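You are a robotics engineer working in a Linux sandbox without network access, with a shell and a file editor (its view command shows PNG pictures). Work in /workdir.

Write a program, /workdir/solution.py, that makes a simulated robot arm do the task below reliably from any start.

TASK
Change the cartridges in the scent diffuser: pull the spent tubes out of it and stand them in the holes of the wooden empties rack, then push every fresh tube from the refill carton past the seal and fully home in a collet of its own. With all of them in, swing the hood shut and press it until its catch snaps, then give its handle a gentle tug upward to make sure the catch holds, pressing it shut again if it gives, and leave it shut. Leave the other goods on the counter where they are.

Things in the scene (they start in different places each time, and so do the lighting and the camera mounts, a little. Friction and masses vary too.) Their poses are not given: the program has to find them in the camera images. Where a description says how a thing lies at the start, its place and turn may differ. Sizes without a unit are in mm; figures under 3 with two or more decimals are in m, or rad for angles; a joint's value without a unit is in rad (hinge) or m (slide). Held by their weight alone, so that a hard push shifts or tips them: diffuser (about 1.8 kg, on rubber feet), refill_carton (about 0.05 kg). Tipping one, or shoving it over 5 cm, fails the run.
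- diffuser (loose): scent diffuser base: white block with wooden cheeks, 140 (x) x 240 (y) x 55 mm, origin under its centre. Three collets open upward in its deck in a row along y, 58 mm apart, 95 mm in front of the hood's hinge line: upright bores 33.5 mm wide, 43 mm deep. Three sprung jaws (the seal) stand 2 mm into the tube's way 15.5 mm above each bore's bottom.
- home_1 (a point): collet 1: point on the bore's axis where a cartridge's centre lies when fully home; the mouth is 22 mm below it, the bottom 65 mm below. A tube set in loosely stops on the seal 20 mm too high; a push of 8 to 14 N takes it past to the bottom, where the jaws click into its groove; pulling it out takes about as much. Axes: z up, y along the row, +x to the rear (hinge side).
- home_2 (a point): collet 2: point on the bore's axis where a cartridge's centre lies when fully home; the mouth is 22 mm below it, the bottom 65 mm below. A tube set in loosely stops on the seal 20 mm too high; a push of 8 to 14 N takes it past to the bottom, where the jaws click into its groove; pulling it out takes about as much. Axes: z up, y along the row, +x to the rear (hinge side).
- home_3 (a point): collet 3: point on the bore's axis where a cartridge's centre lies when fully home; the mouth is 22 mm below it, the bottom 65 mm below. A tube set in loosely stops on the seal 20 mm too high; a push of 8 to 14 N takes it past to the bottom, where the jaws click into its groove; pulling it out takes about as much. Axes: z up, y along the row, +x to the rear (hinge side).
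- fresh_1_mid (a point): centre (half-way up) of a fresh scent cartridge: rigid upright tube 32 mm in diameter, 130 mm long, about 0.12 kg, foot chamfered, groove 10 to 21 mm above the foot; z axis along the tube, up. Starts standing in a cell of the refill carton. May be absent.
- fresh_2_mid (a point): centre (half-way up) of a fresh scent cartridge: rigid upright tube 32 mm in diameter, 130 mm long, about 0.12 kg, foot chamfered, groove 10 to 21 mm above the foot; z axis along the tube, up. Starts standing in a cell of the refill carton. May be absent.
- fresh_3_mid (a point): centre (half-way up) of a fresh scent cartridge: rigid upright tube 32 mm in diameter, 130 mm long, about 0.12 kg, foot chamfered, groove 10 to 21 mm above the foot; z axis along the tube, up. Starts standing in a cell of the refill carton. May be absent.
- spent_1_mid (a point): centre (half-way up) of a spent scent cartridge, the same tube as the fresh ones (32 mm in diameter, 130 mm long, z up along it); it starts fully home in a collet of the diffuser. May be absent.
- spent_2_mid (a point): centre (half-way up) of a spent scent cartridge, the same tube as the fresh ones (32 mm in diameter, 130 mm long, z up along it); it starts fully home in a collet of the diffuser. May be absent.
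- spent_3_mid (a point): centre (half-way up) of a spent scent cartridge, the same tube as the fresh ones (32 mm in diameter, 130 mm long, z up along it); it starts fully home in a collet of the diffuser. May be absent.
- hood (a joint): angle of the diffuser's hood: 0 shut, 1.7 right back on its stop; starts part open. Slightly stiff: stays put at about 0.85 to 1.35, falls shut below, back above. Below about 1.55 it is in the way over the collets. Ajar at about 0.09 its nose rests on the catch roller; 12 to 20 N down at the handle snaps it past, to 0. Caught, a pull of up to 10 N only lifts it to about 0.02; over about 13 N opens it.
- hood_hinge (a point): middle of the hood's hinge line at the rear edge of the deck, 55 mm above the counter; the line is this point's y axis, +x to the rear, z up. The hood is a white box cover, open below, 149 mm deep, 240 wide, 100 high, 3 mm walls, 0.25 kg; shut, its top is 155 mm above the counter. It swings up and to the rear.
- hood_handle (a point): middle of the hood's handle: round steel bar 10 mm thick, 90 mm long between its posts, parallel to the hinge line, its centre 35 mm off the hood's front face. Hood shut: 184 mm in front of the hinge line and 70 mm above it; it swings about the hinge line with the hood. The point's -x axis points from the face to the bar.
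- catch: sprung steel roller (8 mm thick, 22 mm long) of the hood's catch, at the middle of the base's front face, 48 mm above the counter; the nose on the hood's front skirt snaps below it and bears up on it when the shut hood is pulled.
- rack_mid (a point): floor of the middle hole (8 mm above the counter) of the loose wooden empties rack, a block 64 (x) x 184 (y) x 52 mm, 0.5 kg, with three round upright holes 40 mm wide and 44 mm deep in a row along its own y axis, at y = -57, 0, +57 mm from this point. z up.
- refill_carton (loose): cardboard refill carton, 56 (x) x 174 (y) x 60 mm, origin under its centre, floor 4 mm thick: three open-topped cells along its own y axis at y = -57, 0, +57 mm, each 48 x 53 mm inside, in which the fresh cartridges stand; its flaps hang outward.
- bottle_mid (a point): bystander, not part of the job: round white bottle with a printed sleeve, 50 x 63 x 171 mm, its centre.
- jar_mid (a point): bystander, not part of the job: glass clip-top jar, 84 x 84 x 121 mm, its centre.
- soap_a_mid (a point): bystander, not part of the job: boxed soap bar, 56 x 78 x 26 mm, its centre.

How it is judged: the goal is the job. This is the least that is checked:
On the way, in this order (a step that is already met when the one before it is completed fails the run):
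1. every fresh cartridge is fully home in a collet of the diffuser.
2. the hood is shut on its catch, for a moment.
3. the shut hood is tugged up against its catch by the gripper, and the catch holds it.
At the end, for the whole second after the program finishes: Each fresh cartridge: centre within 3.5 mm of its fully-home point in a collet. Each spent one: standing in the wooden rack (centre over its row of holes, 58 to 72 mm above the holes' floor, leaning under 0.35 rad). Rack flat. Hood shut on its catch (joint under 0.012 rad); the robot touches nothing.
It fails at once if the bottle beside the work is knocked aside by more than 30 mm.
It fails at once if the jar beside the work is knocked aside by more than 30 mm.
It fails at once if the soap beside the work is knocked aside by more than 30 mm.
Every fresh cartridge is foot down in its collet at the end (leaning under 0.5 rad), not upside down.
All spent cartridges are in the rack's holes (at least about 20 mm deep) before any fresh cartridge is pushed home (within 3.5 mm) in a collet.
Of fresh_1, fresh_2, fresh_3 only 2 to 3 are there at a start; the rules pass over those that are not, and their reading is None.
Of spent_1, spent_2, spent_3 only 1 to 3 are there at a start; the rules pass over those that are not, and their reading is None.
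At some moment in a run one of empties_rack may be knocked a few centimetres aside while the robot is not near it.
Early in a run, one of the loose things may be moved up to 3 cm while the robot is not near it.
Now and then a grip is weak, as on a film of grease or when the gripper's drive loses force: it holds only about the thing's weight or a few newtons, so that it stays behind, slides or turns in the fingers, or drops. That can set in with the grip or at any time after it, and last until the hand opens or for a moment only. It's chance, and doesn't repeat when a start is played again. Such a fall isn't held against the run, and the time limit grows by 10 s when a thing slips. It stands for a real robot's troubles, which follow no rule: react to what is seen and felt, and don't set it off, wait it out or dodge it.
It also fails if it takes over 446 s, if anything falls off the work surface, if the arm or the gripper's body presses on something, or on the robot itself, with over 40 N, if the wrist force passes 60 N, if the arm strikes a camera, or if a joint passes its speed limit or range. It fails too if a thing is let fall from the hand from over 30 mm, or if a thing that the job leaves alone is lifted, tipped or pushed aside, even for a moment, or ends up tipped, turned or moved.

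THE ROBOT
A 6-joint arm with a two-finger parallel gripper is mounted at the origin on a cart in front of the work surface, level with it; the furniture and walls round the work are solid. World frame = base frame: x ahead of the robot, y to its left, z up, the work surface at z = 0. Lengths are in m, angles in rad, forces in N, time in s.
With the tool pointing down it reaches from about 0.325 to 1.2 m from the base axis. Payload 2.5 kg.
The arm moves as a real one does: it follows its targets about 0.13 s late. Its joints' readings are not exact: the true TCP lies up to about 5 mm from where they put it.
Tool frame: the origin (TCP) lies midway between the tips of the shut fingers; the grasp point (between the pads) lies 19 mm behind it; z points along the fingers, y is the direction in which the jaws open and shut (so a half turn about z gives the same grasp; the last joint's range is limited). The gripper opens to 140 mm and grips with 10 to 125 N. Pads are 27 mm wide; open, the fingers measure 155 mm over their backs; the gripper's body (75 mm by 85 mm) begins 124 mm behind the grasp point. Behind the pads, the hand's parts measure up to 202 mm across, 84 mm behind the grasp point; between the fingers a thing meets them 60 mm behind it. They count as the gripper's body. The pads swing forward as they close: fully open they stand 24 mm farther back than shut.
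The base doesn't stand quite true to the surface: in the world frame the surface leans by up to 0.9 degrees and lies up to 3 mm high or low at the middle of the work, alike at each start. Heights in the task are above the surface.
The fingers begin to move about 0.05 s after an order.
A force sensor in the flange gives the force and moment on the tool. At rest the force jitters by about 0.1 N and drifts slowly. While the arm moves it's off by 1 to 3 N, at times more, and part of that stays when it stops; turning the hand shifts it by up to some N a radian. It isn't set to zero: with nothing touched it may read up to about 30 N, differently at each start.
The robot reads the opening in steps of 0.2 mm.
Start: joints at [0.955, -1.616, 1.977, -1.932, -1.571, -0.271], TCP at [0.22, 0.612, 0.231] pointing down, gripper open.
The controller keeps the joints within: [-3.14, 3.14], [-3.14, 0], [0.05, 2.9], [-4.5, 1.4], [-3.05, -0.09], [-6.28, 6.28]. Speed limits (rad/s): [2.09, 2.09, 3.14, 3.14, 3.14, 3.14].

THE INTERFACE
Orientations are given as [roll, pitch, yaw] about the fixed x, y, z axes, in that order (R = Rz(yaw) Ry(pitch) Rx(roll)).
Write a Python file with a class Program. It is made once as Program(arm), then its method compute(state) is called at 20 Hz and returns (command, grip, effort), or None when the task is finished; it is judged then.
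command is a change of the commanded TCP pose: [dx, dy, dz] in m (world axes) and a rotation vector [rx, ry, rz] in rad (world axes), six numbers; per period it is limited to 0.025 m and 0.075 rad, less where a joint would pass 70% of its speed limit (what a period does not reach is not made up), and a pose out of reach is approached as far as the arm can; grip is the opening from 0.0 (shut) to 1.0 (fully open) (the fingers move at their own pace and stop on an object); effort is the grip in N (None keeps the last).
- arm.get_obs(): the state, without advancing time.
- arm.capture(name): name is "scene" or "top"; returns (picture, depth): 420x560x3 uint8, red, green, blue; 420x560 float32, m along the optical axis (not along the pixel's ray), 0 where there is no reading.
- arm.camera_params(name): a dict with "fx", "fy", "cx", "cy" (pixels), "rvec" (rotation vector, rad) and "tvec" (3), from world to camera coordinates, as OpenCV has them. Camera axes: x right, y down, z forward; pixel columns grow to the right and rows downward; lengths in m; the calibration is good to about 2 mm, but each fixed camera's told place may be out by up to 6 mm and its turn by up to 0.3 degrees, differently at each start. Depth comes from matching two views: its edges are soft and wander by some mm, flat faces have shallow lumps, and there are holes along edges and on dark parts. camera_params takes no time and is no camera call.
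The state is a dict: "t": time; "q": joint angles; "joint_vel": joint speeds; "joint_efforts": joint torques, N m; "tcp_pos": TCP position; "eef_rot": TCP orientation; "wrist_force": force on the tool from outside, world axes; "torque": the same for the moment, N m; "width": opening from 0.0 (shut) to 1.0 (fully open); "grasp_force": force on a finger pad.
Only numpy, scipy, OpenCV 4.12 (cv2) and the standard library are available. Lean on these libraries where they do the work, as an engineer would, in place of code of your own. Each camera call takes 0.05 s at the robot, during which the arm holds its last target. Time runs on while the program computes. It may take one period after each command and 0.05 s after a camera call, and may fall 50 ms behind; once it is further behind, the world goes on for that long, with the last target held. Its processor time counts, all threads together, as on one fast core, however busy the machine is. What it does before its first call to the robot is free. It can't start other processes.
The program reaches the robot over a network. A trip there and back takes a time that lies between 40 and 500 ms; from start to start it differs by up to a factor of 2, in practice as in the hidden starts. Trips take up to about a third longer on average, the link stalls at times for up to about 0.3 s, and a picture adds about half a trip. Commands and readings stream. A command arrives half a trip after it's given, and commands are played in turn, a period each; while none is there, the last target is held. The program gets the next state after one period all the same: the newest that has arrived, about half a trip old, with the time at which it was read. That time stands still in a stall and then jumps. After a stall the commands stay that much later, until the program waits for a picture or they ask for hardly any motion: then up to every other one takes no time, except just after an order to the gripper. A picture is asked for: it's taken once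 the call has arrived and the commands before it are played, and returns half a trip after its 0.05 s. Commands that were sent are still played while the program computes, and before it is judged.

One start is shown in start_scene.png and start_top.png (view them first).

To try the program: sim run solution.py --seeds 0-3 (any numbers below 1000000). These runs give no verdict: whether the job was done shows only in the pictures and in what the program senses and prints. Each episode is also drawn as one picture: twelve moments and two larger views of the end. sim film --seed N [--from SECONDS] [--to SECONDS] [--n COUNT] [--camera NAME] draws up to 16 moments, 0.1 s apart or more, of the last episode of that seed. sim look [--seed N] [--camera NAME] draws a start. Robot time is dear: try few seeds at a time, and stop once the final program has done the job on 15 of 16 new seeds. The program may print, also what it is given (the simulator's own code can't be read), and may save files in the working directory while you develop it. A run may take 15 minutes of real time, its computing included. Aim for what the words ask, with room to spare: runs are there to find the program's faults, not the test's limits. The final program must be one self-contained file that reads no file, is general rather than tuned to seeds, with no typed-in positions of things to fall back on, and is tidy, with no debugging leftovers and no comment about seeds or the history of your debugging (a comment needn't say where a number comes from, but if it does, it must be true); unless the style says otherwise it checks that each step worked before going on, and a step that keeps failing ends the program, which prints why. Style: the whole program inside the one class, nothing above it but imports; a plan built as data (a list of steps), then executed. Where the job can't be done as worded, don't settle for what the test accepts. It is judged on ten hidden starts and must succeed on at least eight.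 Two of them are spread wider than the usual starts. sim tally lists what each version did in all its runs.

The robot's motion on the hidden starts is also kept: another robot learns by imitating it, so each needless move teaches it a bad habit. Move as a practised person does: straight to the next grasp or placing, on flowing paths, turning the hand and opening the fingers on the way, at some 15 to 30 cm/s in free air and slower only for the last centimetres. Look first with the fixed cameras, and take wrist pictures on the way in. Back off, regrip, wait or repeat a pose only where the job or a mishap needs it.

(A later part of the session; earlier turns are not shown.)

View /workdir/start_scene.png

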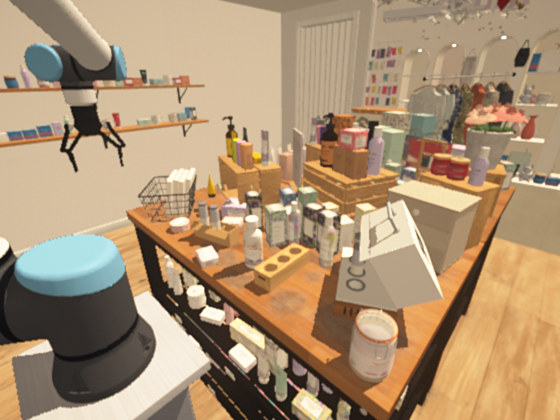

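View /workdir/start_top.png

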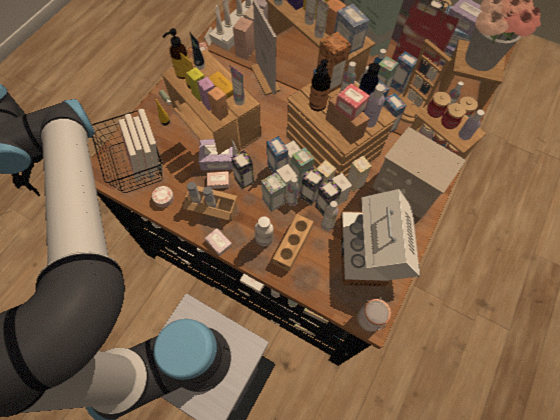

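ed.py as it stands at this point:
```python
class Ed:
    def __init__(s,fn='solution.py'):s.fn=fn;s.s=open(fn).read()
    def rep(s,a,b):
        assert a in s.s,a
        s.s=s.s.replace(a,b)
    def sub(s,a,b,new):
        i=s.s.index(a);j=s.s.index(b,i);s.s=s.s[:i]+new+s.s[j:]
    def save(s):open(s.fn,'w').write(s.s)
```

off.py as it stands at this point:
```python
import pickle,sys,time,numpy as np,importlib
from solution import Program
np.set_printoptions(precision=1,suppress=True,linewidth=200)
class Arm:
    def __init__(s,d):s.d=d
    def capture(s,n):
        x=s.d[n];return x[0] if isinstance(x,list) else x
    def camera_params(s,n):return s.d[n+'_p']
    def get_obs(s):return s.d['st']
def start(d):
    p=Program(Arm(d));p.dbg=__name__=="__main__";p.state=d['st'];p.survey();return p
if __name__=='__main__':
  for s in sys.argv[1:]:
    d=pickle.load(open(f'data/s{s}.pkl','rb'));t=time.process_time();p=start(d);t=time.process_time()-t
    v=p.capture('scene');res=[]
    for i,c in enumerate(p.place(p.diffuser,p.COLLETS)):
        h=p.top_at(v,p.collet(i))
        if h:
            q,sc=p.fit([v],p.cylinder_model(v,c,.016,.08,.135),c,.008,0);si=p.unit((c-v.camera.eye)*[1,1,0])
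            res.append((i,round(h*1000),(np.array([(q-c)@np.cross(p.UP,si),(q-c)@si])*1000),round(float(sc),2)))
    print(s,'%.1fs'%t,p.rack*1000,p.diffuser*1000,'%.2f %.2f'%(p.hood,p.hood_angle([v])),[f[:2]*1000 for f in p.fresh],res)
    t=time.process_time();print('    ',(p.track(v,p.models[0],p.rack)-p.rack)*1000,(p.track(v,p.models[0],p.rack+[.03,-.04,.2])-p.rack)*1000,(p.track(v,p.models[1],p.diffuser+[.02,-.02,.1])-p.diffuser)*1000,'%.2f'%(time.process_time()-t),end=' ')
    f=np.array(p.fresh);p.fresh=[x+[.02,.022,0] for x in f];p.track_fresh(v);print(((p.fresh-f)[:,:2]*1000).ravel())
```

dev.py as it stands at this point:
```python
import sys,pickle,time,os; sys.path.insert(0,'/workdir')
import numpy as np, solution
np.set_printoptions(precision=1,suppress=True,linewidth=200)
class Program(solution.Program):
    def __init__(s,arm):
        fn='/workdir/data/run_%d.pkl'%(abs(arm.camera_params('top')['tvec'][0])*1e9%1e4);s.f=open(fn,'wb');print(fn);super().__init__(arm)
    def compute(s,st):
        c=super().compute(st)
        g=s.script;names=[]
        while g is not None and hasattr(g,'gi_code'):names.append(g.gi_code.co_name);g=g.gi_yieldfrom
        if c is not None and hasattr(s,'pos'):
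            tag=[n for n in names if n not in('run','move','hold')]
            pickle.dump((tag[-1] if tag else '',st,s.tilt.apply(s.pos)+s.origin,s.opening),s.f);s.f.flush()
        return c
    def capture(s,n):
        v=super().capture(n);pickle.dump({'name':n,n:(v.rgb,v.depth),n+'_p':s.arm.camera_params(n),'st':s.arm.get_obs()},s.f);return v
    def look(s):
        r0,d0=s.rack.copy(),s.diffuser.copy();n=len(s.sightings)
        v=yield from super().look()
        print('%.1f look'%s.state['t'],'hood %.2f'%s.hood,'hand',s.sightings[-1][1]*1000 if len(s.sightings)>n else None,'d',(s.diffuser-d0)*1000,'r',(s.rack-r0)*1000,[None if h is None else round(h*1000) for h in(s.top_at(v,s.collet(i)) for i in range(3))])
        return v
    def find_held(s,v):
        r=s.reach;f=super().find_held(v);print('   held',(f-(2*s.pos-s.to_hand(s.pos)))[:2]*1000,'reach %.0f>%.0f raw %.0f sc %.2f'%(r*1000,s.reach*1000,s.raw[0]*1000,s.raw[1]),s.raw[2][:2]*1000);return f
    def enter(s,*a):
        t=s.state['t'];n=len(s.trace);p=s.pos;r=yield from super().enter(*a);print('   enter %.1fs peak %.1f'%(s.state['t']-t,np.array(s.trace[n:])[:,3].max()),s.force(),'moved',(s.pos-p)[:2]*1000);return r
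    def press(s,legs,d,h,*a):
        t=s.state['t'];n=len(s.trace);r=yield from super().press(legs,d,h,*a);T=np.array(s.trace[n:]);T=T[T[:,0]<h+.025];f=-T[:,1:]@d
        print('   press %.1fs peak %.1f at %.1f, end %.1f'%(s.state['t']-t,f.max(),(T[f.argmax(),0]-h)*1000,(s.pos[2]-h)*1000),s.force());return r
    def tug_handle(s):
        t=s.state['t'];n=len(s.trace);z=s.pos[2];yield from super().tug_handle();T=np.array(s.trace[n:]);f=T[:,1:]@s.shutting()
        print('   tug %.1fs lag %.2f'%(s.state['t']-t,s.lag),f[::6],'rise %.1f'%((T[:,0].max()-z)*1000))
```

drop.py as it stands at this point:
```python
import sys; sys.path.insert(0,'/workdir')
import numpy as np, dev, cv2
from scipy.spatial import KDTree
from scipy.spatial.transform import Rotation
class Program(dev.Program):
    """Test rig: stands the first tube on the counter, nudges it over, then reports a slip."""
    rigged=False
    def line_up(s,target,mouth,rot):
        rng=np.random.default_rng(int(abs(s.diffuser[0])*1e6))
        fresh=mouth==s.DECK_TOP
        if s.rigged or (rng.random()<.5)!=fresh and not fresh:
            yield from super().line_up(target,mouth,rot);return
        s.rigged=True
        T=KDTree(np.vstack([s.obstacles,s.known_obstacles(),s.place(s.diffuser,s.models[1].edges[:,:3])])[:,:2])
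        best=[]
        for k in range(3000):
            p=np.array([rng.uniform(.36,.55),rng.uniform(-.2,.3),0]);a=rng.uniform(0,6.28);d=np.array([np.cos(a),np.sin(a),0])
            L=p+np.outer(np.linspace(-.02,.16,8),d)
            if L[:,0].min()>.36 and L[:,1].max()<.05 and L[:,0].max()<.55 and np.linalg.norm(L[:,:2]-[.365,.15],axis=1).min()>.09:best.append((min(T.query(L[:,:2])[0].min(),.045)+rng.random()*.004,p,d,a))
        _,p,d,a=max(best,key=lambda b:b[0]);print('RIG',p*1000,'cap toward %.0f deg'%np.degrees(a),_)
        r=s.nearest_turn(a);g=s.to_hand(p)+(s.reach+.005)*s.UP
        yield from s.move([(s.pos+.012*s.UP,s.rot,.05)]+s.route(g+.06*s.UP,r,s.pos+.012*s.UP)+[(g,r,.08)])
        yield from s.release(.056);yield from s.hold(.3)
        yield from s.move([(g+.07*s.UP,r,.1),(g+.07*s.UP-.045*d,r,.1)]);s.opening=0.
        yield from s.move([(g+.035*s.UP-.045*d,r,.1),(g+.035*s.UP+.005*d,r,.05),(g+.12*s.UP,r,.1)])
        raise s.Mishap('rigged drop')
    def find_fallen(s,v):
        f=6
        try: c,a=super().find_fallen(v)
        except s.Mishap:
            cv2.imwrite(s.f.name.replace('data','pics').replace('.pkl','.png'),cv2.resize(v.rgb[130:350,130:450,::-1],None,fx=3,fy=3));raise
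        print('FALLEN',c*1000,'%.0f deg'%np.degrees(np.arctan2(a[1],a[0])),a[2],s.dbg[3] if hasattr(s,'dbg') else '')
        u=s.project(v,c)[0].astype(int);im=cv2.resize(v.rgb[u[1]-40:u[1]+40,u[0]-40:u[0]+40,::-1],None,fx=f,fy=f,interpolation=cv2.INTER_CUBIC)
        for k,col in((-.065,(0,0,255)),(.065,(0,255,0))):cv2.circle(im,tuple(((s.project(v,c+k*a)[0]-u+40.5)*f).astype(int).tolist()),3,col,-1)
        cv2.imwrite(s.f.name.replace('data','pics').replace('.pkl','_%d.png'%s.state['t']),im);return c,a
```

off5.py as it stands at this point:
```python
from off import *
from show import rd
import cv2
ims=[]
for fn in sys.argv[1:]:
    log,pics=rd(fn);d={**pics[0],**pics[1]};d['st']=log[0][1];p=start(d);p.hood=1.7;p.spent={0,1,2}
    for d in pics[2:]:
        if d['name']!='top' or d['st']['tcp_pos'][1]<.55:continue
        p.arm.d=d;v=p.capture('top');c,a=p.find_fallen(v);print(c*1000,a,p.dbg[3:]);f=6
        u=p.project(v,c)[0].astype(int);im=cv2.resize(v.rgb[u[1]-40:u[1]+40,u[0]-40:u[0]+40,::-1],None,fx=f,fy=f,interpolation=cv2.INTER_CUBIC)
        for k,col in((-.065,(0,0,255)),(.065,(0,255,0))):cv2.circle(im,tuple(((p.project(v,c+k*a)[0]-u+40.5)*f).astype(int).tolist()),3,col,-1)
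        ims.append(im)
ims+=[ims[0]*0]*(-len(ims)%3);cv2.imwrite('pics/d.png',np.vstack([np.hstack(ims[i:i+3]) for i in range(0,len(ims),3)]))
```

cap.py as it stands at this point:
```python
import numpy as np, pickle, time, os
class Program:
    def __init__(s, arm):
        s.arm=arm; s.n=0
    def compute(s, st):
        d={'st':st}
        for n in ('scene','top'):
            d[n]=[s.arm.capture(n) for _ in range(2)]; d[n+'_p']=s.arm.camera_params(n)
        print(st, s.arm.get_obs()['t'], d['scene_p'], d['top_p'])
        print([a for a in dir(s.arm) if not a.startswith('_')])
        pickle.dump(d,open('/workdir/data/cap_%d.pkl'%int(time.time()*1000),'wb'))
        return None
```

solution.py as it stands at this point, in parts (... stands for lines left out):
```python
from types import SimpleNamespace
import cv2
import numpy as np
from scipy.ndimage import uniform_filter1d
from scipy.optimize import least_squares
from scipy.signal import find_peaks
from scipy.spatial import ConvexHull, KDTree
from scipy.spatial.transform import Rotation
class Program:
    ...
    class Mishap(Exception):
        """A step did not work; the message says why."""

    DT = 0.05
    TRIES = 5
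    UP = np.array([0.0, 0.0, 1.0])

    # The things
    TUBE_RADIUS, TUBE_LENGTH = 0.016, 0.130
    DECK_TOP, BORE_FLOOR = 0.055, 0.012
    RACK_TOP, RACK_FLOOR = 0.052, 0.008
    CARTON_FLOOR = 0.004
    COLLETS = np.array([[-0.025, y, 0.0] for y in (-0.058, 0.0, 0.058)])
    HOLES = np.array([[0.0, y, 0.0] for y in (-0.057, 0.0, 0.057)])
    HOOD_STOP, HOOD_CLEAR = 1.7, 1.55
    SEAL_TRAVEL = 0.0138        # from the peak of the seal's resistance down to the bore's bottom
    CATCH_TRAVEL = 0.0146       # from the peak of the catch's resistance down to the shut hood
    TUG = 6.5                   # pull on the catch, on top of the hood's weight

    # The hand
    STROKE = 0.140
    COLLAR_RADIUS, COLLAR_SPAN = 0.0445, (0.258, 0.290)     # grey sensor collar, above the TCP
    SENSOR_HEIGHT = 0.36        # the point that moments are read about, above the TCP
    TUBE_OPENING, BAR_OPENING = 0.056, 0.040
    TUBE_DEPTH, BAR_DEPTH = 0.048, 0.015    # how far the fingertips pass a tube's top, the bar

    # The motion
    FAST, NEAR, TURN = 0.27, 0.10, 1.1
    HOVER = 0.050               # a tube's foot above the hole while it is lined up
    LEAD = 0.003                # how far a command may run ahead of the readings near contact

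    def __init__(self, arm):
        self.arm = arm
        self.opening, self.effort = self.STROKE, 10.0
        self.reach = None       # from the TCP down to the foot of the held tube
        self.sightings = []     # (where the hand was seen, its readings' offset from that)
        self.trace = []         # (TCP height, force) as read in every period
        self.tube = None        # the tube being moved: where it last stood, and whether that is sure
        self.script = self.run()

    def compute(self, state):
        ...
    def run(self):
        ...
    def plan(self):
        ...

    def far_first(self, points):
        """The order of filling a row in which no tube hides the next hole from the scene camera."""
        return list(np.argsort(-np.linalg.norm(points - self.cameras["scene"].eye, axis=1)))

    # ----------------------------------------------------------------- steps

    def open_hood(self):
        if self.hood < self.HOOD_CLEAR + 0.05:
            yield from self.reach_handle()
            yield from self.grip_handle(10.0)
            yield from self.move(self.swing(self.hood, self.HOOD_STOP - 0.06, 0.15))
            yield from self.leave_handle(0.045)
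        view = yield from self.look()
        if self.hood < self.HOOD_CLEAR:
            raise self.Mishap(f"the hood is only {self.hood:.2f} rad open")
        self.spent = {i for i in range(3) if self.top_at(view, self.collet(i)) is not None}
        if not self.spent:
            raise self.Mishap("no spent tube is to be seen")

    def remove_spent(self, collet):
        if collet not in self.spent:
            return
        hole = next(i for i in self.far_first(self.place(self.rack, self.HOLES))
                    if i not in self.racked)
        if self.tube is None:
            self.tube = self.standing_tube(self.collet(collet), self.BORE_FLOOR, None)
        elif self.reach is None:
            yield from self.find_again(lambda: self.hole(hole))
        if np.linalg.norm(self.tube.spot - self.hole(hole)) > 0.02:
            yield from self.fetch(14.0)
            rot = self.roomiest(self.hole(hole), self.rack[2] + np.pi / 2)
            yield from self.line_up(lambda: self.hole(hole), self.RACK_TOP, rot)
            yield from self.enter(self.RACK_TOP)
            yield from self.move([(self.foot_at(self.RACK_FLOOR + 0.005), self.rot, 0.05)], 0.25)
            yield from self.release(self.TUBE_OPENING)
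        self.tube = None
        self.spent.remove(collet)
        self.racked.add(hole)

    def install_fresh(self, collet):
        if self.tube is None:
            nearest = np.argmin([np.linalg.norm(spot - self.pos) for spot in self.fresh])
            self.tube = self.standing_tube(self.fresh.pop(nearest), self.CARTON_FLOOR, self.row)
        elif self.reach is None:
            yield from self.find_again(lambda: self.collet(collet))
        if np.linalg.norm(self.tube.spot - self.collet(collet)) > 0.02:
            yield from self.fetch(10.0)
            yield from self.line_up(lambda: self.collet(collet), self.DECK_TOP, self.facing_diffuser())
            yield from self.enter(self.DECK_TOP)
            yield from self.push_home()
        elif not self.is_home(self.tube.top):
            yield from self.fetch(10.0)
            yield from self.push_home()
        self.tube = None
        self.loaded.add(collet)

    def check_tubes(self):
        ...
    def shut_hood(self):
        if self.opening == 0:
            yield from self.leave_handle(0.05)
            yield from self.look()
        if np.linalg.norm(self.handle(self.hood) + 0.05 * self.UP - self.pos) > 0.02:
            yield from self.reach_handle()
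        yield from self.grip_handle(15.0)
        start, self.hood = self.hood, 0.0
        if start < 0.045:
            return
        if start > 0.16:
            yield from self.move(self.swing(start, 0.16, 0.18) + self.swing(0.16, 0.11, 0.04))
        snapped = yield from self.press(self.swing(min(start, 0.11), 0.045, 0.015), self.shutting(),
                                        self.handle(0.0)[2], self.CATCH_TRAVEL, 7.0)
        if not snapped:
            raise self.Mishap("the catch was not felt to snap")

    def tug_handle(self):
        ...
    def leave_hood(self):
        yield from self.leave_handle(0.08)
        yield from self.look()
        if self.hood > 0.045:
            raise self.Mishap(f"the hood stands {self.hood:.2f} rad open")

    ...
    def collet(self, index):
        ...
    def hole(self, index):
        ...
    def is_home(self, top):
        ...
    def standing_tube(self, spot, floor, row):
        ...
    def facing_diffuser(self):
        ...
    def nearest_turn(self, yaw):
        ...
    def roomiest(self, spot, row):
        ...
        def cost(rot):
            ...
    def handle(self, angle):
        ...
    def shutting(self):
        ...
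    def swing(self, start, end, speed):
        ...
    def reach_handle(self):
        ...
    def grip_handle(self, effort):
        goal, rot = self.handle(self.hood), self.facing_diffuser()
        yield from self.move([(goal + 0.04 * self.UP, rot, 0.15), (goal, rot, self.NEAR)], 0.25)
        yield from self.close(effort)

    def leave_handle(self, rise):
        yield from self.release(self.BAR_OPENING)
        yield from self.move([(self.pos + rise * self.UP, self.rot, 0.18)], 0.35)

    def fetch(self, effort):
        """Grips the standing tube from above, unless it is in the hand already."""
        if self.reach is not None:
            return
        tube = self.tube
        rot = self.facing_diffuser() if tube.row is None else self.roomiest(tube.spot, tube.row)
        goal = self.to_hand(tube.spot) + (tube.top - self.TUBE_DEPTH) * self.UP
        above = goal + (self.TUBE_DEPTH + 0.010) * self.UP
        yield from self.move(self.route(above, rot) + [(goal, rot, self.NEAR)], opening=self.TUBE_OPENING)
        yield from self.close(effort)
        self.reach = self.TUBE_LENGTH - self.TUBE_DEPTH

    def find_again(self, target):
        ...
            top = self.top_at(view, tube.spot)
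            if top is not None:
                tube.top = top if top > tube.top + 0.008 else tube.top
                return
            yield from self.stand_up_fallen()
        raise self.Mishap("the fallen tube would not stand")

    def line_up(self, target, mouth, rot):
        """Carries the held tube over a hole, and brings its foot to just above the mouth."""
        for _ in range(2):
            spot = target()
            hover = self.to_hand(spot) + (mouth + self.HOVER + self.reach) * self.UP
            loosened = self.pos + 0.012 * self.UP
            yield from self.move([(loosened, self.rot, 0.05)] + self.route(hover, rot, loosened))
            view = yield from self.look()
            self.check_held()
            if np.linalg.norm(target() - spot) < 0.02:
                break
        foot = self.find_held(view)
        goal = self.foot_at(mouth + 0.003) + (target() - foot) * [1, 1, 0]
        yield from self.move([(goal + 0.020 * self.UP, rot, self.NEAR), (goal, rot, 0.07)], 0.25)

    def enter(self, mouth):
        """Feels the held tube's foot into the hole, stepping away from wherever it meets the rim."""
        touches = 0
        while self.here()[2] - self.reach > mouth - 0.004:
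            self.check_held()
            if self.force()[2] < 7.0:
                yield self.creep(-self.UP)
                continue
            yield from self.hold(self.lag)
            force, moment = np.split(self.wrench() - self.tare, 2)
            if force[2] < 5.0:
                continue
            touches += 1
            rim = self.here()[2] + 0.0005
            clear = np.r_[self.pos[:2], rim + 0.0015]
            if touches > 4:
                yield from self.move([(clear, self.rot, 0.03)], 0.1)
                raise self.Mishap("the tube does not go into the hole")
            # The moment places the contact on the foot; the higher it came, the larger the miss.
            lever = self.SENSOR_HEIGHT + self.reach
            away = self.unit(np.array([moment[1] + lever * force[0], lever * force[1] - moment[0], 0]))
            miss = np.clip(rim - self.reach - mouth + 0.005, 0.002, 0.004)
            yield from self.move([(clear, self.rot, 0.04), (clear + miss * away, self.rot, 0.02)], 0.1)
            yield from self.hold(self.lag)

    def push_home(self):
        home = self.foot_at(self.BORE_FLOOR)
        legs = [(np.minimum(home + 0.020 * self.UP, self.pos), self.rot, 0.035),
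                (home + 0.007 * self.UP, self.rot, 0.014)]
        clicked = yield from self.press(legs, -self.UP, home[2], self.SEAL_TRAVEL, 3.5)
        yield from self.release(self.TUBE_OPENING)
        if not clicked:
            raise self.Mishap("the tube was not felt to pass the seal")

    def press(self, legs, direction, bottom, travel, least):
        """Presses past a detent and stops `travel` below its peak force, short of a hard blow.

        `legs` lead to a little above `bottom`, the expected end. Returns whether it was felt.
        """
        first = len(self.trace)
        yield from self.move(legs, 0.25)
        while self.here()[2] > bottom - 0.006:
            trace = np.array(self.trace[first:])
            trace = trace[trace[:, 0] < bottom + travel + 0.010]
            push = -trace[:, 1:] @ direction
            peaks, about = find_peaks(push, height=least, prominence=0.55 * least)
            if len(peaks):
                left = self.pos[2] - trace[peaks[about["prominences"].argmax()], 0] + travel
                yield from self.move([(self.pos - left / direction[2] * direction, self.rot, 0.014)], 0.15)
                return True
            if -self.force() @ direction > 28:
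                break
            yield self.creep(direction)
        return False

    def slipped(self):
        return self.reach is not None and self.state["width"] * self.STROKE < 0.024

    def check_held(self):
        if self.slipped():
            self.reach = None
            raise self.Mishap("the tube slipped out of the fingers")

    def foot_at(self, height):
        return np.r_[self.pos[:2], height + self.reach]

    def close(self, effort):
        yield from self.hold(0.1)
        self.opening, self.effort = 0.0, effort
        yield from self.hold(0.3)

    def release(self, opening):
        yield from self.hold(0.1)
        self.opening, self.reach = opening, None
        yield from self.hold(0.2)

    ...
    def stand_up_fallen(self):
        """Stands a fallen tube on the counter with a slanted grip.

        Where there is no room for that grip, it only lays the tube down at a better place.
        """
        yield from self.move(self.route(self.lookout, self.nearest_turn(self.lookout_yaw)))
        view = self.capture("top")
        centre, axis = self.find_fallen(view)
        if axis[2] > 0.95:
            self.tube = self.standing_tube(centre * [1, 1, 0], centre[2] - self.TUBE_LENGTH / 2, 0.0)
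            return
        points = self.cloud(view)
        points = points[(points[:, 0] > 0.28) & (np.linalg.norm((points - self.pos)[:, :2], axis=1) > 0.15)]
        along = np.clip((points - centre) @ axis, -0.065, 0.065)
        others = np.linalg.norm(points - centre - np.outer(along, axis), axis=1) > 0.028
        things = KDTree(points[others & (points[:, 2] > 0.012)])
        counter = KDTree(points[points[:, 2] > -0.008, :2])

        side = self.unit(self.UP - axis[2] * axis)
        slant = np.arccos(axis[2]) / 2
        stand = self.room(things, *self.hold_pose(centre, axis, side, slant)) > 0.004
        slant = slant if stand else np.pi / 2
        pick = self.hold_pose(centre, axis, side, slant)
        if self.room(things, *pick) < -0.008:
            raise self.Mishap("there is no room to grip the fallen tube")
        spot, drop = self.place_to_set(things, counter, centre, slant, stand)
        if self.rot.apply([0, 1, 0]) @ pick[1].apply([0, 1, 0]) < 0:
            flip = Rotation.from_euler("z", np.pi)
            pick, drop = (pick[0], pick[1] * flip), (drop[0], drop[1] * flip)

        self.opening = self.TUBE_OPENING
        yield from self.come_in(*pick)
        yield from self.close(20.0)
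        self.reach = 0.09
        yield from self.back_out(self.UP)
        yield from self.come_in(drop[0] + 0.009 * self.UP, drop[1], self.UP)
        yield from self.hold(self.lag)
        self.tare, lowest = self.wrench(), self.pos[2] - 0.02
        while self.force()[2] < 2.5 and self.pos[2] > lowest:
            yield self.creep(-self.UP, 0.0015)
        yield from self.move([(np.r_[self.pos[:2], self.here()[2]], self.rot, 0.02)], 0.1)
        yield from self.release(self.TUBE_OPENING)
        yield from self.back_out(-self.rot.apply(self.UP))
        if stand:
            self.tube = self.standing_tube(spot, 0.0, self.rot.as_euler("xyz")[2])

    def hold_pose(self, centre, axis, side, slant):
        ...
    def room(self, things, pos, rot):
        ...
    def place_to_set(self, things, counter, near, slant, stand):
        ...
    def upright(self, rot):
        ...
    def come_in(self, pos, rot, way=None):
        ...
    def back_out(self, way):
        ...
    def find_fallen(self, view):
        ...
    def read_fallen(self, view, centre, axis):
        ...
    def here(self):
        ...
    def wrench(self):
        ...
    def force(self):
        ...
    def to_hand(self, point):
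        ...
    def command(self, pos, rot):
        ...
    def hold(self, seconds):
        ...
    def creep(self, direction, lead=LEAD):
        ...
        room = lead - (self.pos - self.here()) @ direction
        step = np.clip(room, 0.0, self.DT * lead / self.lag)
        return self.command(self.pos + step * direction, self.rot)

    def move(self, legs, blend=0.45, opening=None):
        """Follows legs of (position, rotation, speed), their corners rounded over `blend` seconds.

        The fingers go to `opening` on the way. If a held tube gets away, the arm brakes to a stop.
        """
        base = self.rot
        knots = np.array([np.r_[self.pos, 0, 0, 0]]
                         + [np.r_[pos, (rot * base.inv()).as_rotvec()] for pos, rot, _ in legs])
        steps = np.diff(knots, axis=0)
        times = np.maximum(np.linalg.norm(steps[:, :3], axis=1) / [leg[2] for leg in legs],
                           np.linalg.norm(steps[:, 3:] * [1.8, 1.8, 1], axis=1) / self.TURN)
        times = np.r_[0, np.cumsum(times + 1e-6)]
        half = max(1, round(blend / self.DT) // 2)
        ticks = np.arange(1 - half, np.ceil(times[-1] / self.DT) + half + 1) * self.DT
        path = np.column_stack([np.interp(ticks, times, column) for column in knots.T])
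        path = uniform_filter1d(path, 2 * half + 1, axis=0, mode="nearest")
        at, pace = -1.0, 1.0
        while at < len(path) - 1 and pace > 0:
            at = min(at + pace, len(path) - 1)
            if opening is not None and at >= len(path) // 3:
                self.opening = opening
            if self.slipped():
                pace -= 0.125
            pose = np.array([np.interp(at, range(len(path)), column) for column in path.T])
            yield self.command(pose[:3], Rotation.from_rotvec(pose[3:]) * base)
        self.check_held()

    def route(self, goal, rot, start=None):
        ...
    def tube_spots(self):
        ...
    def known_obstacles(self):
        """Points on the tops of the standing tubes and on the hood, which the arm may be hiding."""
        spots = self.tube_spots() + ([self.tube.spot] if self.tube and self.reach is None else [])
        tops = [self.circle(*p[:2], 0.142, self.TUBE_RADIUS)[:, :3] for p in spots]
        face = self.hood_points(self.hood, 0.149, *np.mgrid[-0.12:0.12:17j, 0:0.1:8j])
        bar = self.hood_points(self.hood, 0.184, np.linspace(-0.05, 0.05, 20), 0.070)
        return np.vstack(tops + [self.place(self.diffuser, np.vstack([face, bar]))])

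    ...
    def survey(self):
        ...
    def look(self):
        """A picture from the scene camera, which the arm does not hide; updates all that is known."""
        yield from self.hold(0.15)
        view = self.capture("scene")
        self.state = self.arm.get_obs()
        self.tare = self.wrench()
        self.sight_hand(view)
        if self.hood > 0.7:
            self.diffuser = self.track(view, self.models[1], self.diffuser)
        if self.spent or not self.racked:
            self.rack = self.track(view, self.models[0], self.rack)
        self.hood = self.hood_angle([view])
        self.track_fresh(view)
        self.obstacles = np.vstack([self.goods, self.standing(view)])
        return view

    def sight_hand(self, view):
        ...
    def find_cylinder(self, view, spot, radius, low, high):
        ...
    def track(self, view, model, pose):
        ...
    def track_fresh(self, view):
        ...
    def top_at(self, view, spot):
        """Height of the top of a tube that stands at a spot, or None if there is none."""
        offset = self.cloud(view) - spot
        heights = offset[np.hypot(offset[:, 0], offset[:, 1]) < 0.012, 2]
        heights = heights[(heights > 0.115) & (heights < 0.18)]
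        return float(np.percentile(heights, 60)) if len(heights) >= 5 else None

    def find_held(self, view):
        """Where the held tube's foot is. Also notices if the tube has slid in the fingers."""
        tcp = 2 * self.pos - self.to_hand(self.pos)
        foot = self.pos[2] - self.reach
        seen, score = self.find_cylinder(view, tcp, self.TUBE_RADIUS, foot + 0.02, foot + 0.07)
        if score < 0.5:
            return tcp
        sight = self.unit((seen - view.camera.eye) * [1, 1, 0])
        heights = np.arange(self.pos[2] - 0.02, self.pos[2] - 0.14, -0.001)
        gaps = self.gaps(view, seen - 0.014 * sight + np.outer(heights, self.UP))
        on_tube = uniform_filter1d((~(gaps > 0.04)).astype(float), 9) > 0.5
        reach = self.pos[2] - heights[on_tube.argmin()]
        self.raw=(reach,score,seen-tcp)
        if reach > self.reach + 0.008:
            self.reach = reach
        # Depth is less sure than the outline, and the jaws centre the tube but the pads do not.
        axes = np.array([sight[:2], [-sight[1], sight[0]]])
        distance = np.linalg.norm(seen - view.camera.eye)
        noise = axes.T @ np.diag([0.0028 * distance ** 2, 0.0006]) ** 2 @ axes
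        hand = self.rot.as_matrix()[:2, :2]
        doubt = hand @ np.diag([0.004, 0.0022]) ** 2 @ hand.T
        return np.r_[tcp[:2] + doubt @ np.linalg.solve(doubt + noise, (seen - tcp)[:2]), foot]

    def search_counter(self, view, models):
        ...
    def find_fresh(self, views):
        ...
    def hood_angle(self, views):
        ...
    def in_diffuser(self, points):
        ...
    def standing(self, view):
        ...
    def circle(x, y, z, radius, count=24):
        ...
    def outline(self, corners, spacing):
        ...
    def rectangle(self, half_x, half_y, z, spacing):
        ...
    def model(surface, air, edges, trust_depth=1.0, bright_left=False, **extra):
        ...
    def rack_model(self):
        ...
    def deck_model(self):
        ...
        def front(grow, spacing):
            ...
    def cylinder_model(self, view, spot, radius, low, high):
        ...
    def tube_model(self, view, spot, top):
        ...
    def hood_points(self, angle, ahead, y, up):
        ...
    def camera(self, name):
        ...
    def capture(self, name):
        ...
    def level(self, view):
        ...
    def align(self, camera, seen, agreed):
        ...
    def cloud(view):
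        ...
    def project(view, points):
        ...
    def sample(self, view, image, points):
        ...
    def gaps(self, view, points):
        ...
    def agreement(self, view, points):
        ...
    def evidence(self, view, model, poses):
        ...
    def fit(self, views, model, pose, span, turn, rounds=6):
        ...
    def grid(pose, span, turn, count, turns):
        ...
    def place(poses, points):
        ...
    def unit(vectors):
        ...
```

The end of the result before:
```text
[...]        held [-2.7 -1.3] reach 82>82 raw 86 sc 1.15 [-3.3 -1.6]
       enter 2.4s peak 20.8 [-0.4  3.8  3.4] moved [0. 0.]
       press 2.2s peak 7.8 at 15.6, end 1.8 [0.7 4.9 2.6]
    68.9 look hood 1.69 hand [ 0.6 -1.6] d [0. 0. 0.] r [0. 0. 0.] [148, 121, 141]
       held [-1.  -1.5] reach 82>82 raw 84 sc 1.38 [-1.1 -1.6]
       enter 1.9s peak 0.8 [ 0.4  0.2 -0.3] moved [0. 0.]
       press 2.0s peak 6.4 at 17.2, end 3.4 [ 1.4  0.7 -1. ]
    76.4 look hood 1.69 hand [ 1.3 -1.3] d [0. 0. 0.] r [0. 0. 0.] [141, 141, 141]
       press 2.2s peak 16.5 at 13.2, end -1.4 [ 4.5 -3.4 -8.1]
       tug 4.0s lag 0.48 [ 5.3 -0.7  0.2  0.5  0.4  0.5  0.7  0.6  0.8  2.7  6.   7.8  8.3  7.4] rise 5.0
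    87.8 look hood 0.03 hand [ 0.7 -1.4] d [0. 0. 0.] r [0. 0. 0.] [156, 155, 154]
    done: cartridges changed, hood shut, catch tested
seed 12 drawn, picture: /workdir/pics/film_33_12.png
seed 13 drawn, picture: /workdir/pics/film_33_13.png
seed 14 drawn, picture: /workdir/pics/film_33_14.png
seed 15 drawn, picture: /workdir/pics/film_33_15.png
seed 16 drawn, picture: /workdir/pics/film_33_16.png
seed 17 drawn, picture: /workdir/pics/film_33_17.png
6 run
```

```bash
cd /workdir; python3 - <<'E'
from ed import Ed
e=Ed()
# grip monitoring for tube and handle alike
e.rep("""        self.reach = None       # from the TCP down to the foot of the held tube
""","""        self.held = None        # (name, thickness) of what is gripped
        self.reach = None       # from the TCP down to the foot of the held tube
""")
e.sub("    def slipped(self):","    def foot_at",'''    def slipped(self):
        return self.held is not None and self.state["width"] * self.STROKE < 0.6 * self.held[1]

    def check_held(self):
        if self.slipped():
            name = self.held[0]
            self.held = self.reach = None
            raise self.Mishap(f"the {name} slipped out of the fingers")

''')
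e.rep('''    def close(self, effort):
        yield from self.hold(0.1)
        self.opening, self.effort = 0.0, effort
''','''    def close(self, thing, effort):
        yield from self.hold(0.1)
        self.opening, self.effort, self.held = 0.0, effort, thing
''')
e.rep("self.opening, self.reach = opening, None","self.opening, self.held, self.reach = opening, None, None")
e.rep("""0.25)
        yield from self.close(effort)""","""0.25)
        yield from self.close(self.BAR, effort)""")
e.rep("""        yield from self.close(effort)
        self.reach =""","""        yield from self.close(self.TUBE, effort + 4.0 * tube.grips)
        tube.grips += 1
        self.reach =""")
e.rep("row=row)","row=row, grips=0)")
e.rep("self.close(20.0)","self.close(self.TUBE, 20.0)")
e.rep("""    TUBE_RADIUS, TUBE_LENGTH""","""    TUBE, BAR = ("tube", 0.032), ("handle", 0.010)
    TUBE_RADIUS, TUBE_LENGTH""")
e.rep("If a held tube gets away","If what is held gets away")
e.rep("""            if -self.force() @ direction > 28:
                break
""","""            self.check_held()
            if -self.force() @ direction > 28:
                break
""")
e.rep("""    def open_hood(self):
        if self.hood < self.HOOD_CLEAR + 0.05:
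""","""    def open_hood(self):
        yield from self.let_go_of_handle()
        if self.hood < self.HOOD_CLEAR + 0.05:
""")
e.rep("""        if self.opening == 0:
            yield from self.leave_handle(0.05)
            yield from self.look()
""","""        yield from self.let_go_of_handle()
""")
e.rep("""    def fetch(self, effort):""","""    def let_go_of_handle(self):
        \"\"\"After a failed try with the fingers still shut: frees them and finds the hood again.\"\"\"
        if self.opening == 0:
            yield from self.leave_handle(0.05)
            yield from self.look()

    def fetch(self, effort):""")
e.rep("if start < 0.045:","if start < self.HOOD_SHUT:")
e.rep("if self.hood > 0.045:","if self.hood > self.HOOD_SHUT:")
e.rep("    HOOD_STOP, HOOD_CLEAR = 1.7, 1.55\n","    HOOD_STOP, HOOD_CLEAR = 1.7, 1.55\n    HOOD_SHUT = 0.05            # a hood seen below this angle is past its catch, not resting on it\n")
# rack: hover clear of racked tubes, set down by feel if the tube has slid
e.rep("""            yield from self.line_up(lambda: self.hole(hole), self.RACK_TOP, rot)
            yield from self.enter(self.RACK_TOP)
            yield from self.move([(self.foot_at(self.RACK_FLOOR + 0.005), self.rot, 0.05)], 0.25)
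""","""            # If the rack has been knocked, a tube in it may stand right below.
            hover = self.OVER_TUBES if self.racked else self.RACK_TOP + self.HOVER
            yield from self.line_up(lambda: self.hole(hole), rot, hover, self.RACK_TOP)
            yield from self.enter(self.RACK_TOP)
            yield from self.move([(self.foot_at(self.RACK_FLOOR + 0.005), self.rot, 0.05)], 0.25)
            slid = self.reach - (self.TUBE_LENGTH - self.TUBE_DEPTH)
            if slid > 0.001:
                yield from self.touch_down(slid)
""")
e.rep("""            yield from self.line_up(lambda: self.collet(collet), self.DECK_TOP, self.facing_diffuser())
""","""            view = yield from self.line_up(lambda: self.collet(collet), self.facing_diffuser(),
                                           self.DECK_TOP + self.HOVER, self.DECK_TOP)
            if not self.loaded:
                self.check_racked(view)
""")
e.rep("""    HOVER = 0.050               # a tube's foot above the hole while it is lined up
""","""    HOVER = 0.050               # a tube's foot above the hole while it is lined up
    OVER_TUBES = 0.187          # height of a tube's foot that clears the standing ones
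""")
e.rep("def line_up(self, target, mouth, rot):","def line_up(self, target, rot, hover, mouth):")
e.rep("""            hover = self.to_hand(spot) + (mouth + self.HOVER + self.reach) * self.UP
""","""            above = self.to_hand(spot) + (hover + self.reach) * self.UP
""")
e.rep("self.route(hover, rot, loosened)","self.route(above, rot, loosened)")
e.rep("""            if np.linalg.norm(target() - spot) < 0.02:""","""            if np.linalg.norm(target() - spot) < 0.04:""")
e.sub("        yield from self.move([(goal + 0.020 * self.UP, rot","    def enter(",'''        lined_up = np.r_[goal[:2], self.pos[2] - 0.015]
        yield from self.move([(lined_up, rot, 0.15), (goal + 0.02 * self.UP, rot, 0.15), (goal, rot, 0.07)], 0.25)
        return view

''')
e.rep("""    def push_home(self):""","""    def touch_down(self, most):
        \"\"\"Lowers the held tube, by `most` at most, until it rests on something.\"\"\"
        lowest = self.pos[2] - most
        while self.force()[2] < 3.0 and self.pos[2] > lowest:
            self.check_held()
            yield self.creep(-self.UP, self.LEAD / 2)
        yield from self.move([(np.r_[self.pos[:2], self.here()[2]], self.rot, 0.02)], 0.1)

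    def push_home(self):""")
e.sub("        self.tare, lowest = self.wrench()","        yield from self.release(self.TUBE_OPENING)\n        yield from self.back_out","""        self.tare = self.wrench()
        yield from self.touch_down(0.02)
""")
e.rep("""    def find_held(self, view):""","""    def check_racked(self, view):
        \"\"\"Objects if the camera sees through the place where a spent tube should stand.\"\"\"
        points = self.cloud(view)
        points = points[(points[:, 2] > 0.08) & (points[:, 2] < 0.15)]
        for spot in map(self.hole, self.racked):
            hidden = np.any(self.gaps(view, spot + np.outer([0.09, 0.11, 0.13], self.UP)) < 0)
            if not hidden and np.sum(np.linalg.norm((points - spot)[:, :2], axis=1) < 0.035) < 10:
                raise self.Mishap("a spent tube is missing from the rack")

    def find_held(self, view):""")
e.rep("if self.spent or not self.racked:","if not self.loaded:")
e.rep("gaps > 0.04","gaps > 0.027")
e.rep("""        face = self.hood_points(self.hood, 0.149""","""        tops += [self.circle(*self.hole(i)[:2], 0.142, radius)[:, :3]      # the rack may be knocked
                 for i in self.racked for radius in (0.035, 0.06)]
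        face = self.hood_points(self.hood, 0.149""")
e.save()
e=Ed('dev.py')
e.rep("r0,d0=s.rack.copy(),s.diffuser.copy();","r0,d0,f0=s.rack.copy(),s.diffuser.copy(),np.array(s.fresh);")
e.rep("        return v\n    def find_held","        if len(f0) and abs(f0-s.fresh).max()>0:print('   CARTON',(s.fresh-f0).ravel()*1000)\n        return v\n    def find_held")
e.save()
e=Ed('drop.py')
e.rep("def line_up(s,target,mouth,rot):","def line_up(s,target,rot,hover,mouth):")
e.rep("yield from super().line_up(target,mouth,rot);return","return (yield from super().line_up(target,rot,hover,mouth))")
e.rep("if s.rigged or (rng.random()<.5)!=fresh and not fresh:","if s.rigged or not fresh:")
e.rep("L[:,1].max()<.05","L[:,1].max()<.1")
e.rep("s.dbg[3] if","s.dbg[3:] if")
e.save()
E
sed -i 's#/workdir/data/cap_%d.pkl.%int(time.time()\*1000)#/workdir/data/cap_%d.pkl'"'"'%(abs(d["top_p"]["tvec"][0])*1e9%1e5)#; /print/d; s/for _ in range(2)/for _ in range(1)/' cap.py; cat cap.py; sim run cap.py --seeds 100-123 | tail -1
cat > off6.py <<'E'
from off import *
import glob,cv2
ims=[]
for fn in sorted(glob.glob('data/cap_*')):
    d=pickle.load(open(fn,'rb'))
    try:p=start(d)
    except Exception as x:print(fn,x);continue
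    v=p.capture('top');print(fn,p.rack*1000,p.diffuser*1000,'%.2f'%p.hood,len(p.fresh),p.fresh[0]*1000)
    o=np.array([160,150]);f=1.7;im=cv2.resize(v.rgb[150:325,160:445,::-1],None,fx=f,fy=f,interpolation=cv2.INTER_CUBIC)
    def D(P,c):
        for u in p.project(v,P)[0]:cv2.circle(im,tuple(((u-o+.5)*f).astype(int).tolist()),0,c,-1)
    D(p.place(p.rack,p.models[0].edges[:,:3]),(0,255,0));D(p.place(p.diffuser,p.models[1].edges[:,:3]),(0,0,255));D(p.place(p.diffuser,p.hood_points(p.hood,.184,np.linspace(-.045,.045,40),.07)),(255,0,0))
    for x in p.fresh:D(p.circle(*x[:2],.134,.016,60)[:,:3],(255,255,0))
    ims.append(im)
ims+=[ims[0]*0]*(-len(ims)%4);cv2.imwrite('pics/d.png',np.vstack([np.hstack(ims[i:i+4]) for i in range(0,len(ims),4)]))
E
python3 off6.py
```

View /workdir/pics/d.png

```text
import numpy as np, pickle, time, os
class Program:
    def __init__(s, arm):
        s.arm=arm; s.n=0
    def compute(s, st):
        d={'st':st}
        for n in ('scene','top'):
            d[n]=[s.arm.capture(n) for _ in range(1)]; d[n+'_p']=s.arm.camera_params(n)
        pickle.dump(d,open('/workdir/data/cap_%d.pkl'%(abs(d["top_p"]["tvec"][0])*1e9%1e5),'wb'))
        return None
24 run
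data/cap_13318.pkl the rack is not to be seen
data/cap_19273.pkl [463.8 310.9 125.1] [ 465.9 -225.2 5420.2] 1.06 3 [483.6 -15.8   0. ]
data/cap_22222.pkl [501.5 251.4  38. ] [ 533.8 -315.1 5119.8] 1.17 3 [460.8 -95.1   0. ]
data/cap_24659.pkl [459.  218.6 470.4] [ 562.4 -284.7 5294.3] 0.98 2 [502.1 -34.3   0. ]
data/cap_29960.pkl [421.6   2.8 748.6] [ 562.  -320.7 5590.6] 0.97 3 [468.  227.3   0. ]
data/cap_31035.pkl [ 501.2  -93.5 2838.4] [ 530.  -314.7 5280. ] 1.30 3 [483.8 379.9   0. ]
data/cap_31901.pkl [ 410.5  -70.9 2700.8] [ 494.2 -247.2 5265.1] 1.28 2 [464.9 198.4   0. ]
data/cap_34466.pkl [ 456.4  262.9 1579.4] [ 548.9 -330.8 5113.3] 1.00 3 [490.4  -6.5   0. ]
data/cap_4253.pkl [ 444.7  344.1 1839.7] [ 535.7 -297.7 5381.3] 1.06 3 [465.  211.5   0. ]
data/cap_4349.pkl [ 429.9   21.5 1185.7] [ 472.4 -254.8 5839. ] 1.28 3 [418.9 298.9   0. ]
data/cap_47083.pkl [ 416.5 -106.8 1615.4] [ 526.8 -293.7 5456. ] 1.23 2 [472.8 239.9   0. ]
data/cap_47129.pkl [ 472.6  285.4 1125.1] [ 483.3 -224.6 5274.8] 1.00 2 [474.6  47.    0. ]
data/cap_50667.pkl [ 464.7  -27.  3059. ] [ 560.2 -317.4 5107.1] 1.10 3 [446.1 296.1   0. ]
data/cap_56375.pkl [426.7 231.8 830.2] [ 553.7 -297.7 5173.7] 1.02 2 [476.   16.7   0. ]
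data/cap_59982.pkl [481.  236.6 403.5] [ 522.6 -297.4 5080.9] 1.12 3 [ 411.  -152.8    0. ]
data/cap_61795.pkl [422.9  -8.1 664.3] [ 550.6 -311.1 5804.7] 1.09 2 [489.  205.8   0. ]
data/cap_63204.pkl [ 466.8  349.6 2606.8] [ 552.8 -298.4 5754.1] 1.32 3 [476.8   9.8   0. ]
data/cap_66304.pkl [ 453.9  327.8 2237.7] [ 532.2 -283.6 5604.2] 1.24 3 [486.5  59.7   0. ]
data/cap_67134.pkl [ 478.5  275.5 1750.8] [ 498.9 -293.3 5370. ] 1.00 2 [435.7  12.6   0. ]
data/cap_67203.pkl [499.8 -25.4 775.8] [ 552.4 -311.8 4934.4] 1.07 2 [466.7 189.    0. ]
data/cap_71922.pkl [470.  232.4 492.2] [ 560.7 -324.5 5261.4] 1.06 2 [427.4   9.1   0. ]
data/cap_7290.pkl [418.5 -62.3 617.6] [ 494.  -245.7 5365.9] 1.06 2 [466.1 166.9   0. ]
data/cap_86419.pkl the rack is not to be seen
data/cap_96095.pkl [460.6 200.4 413.2] [ 530.  -321.8 5478.5] 1.30 3 [488.5   8.3   0. ]
```

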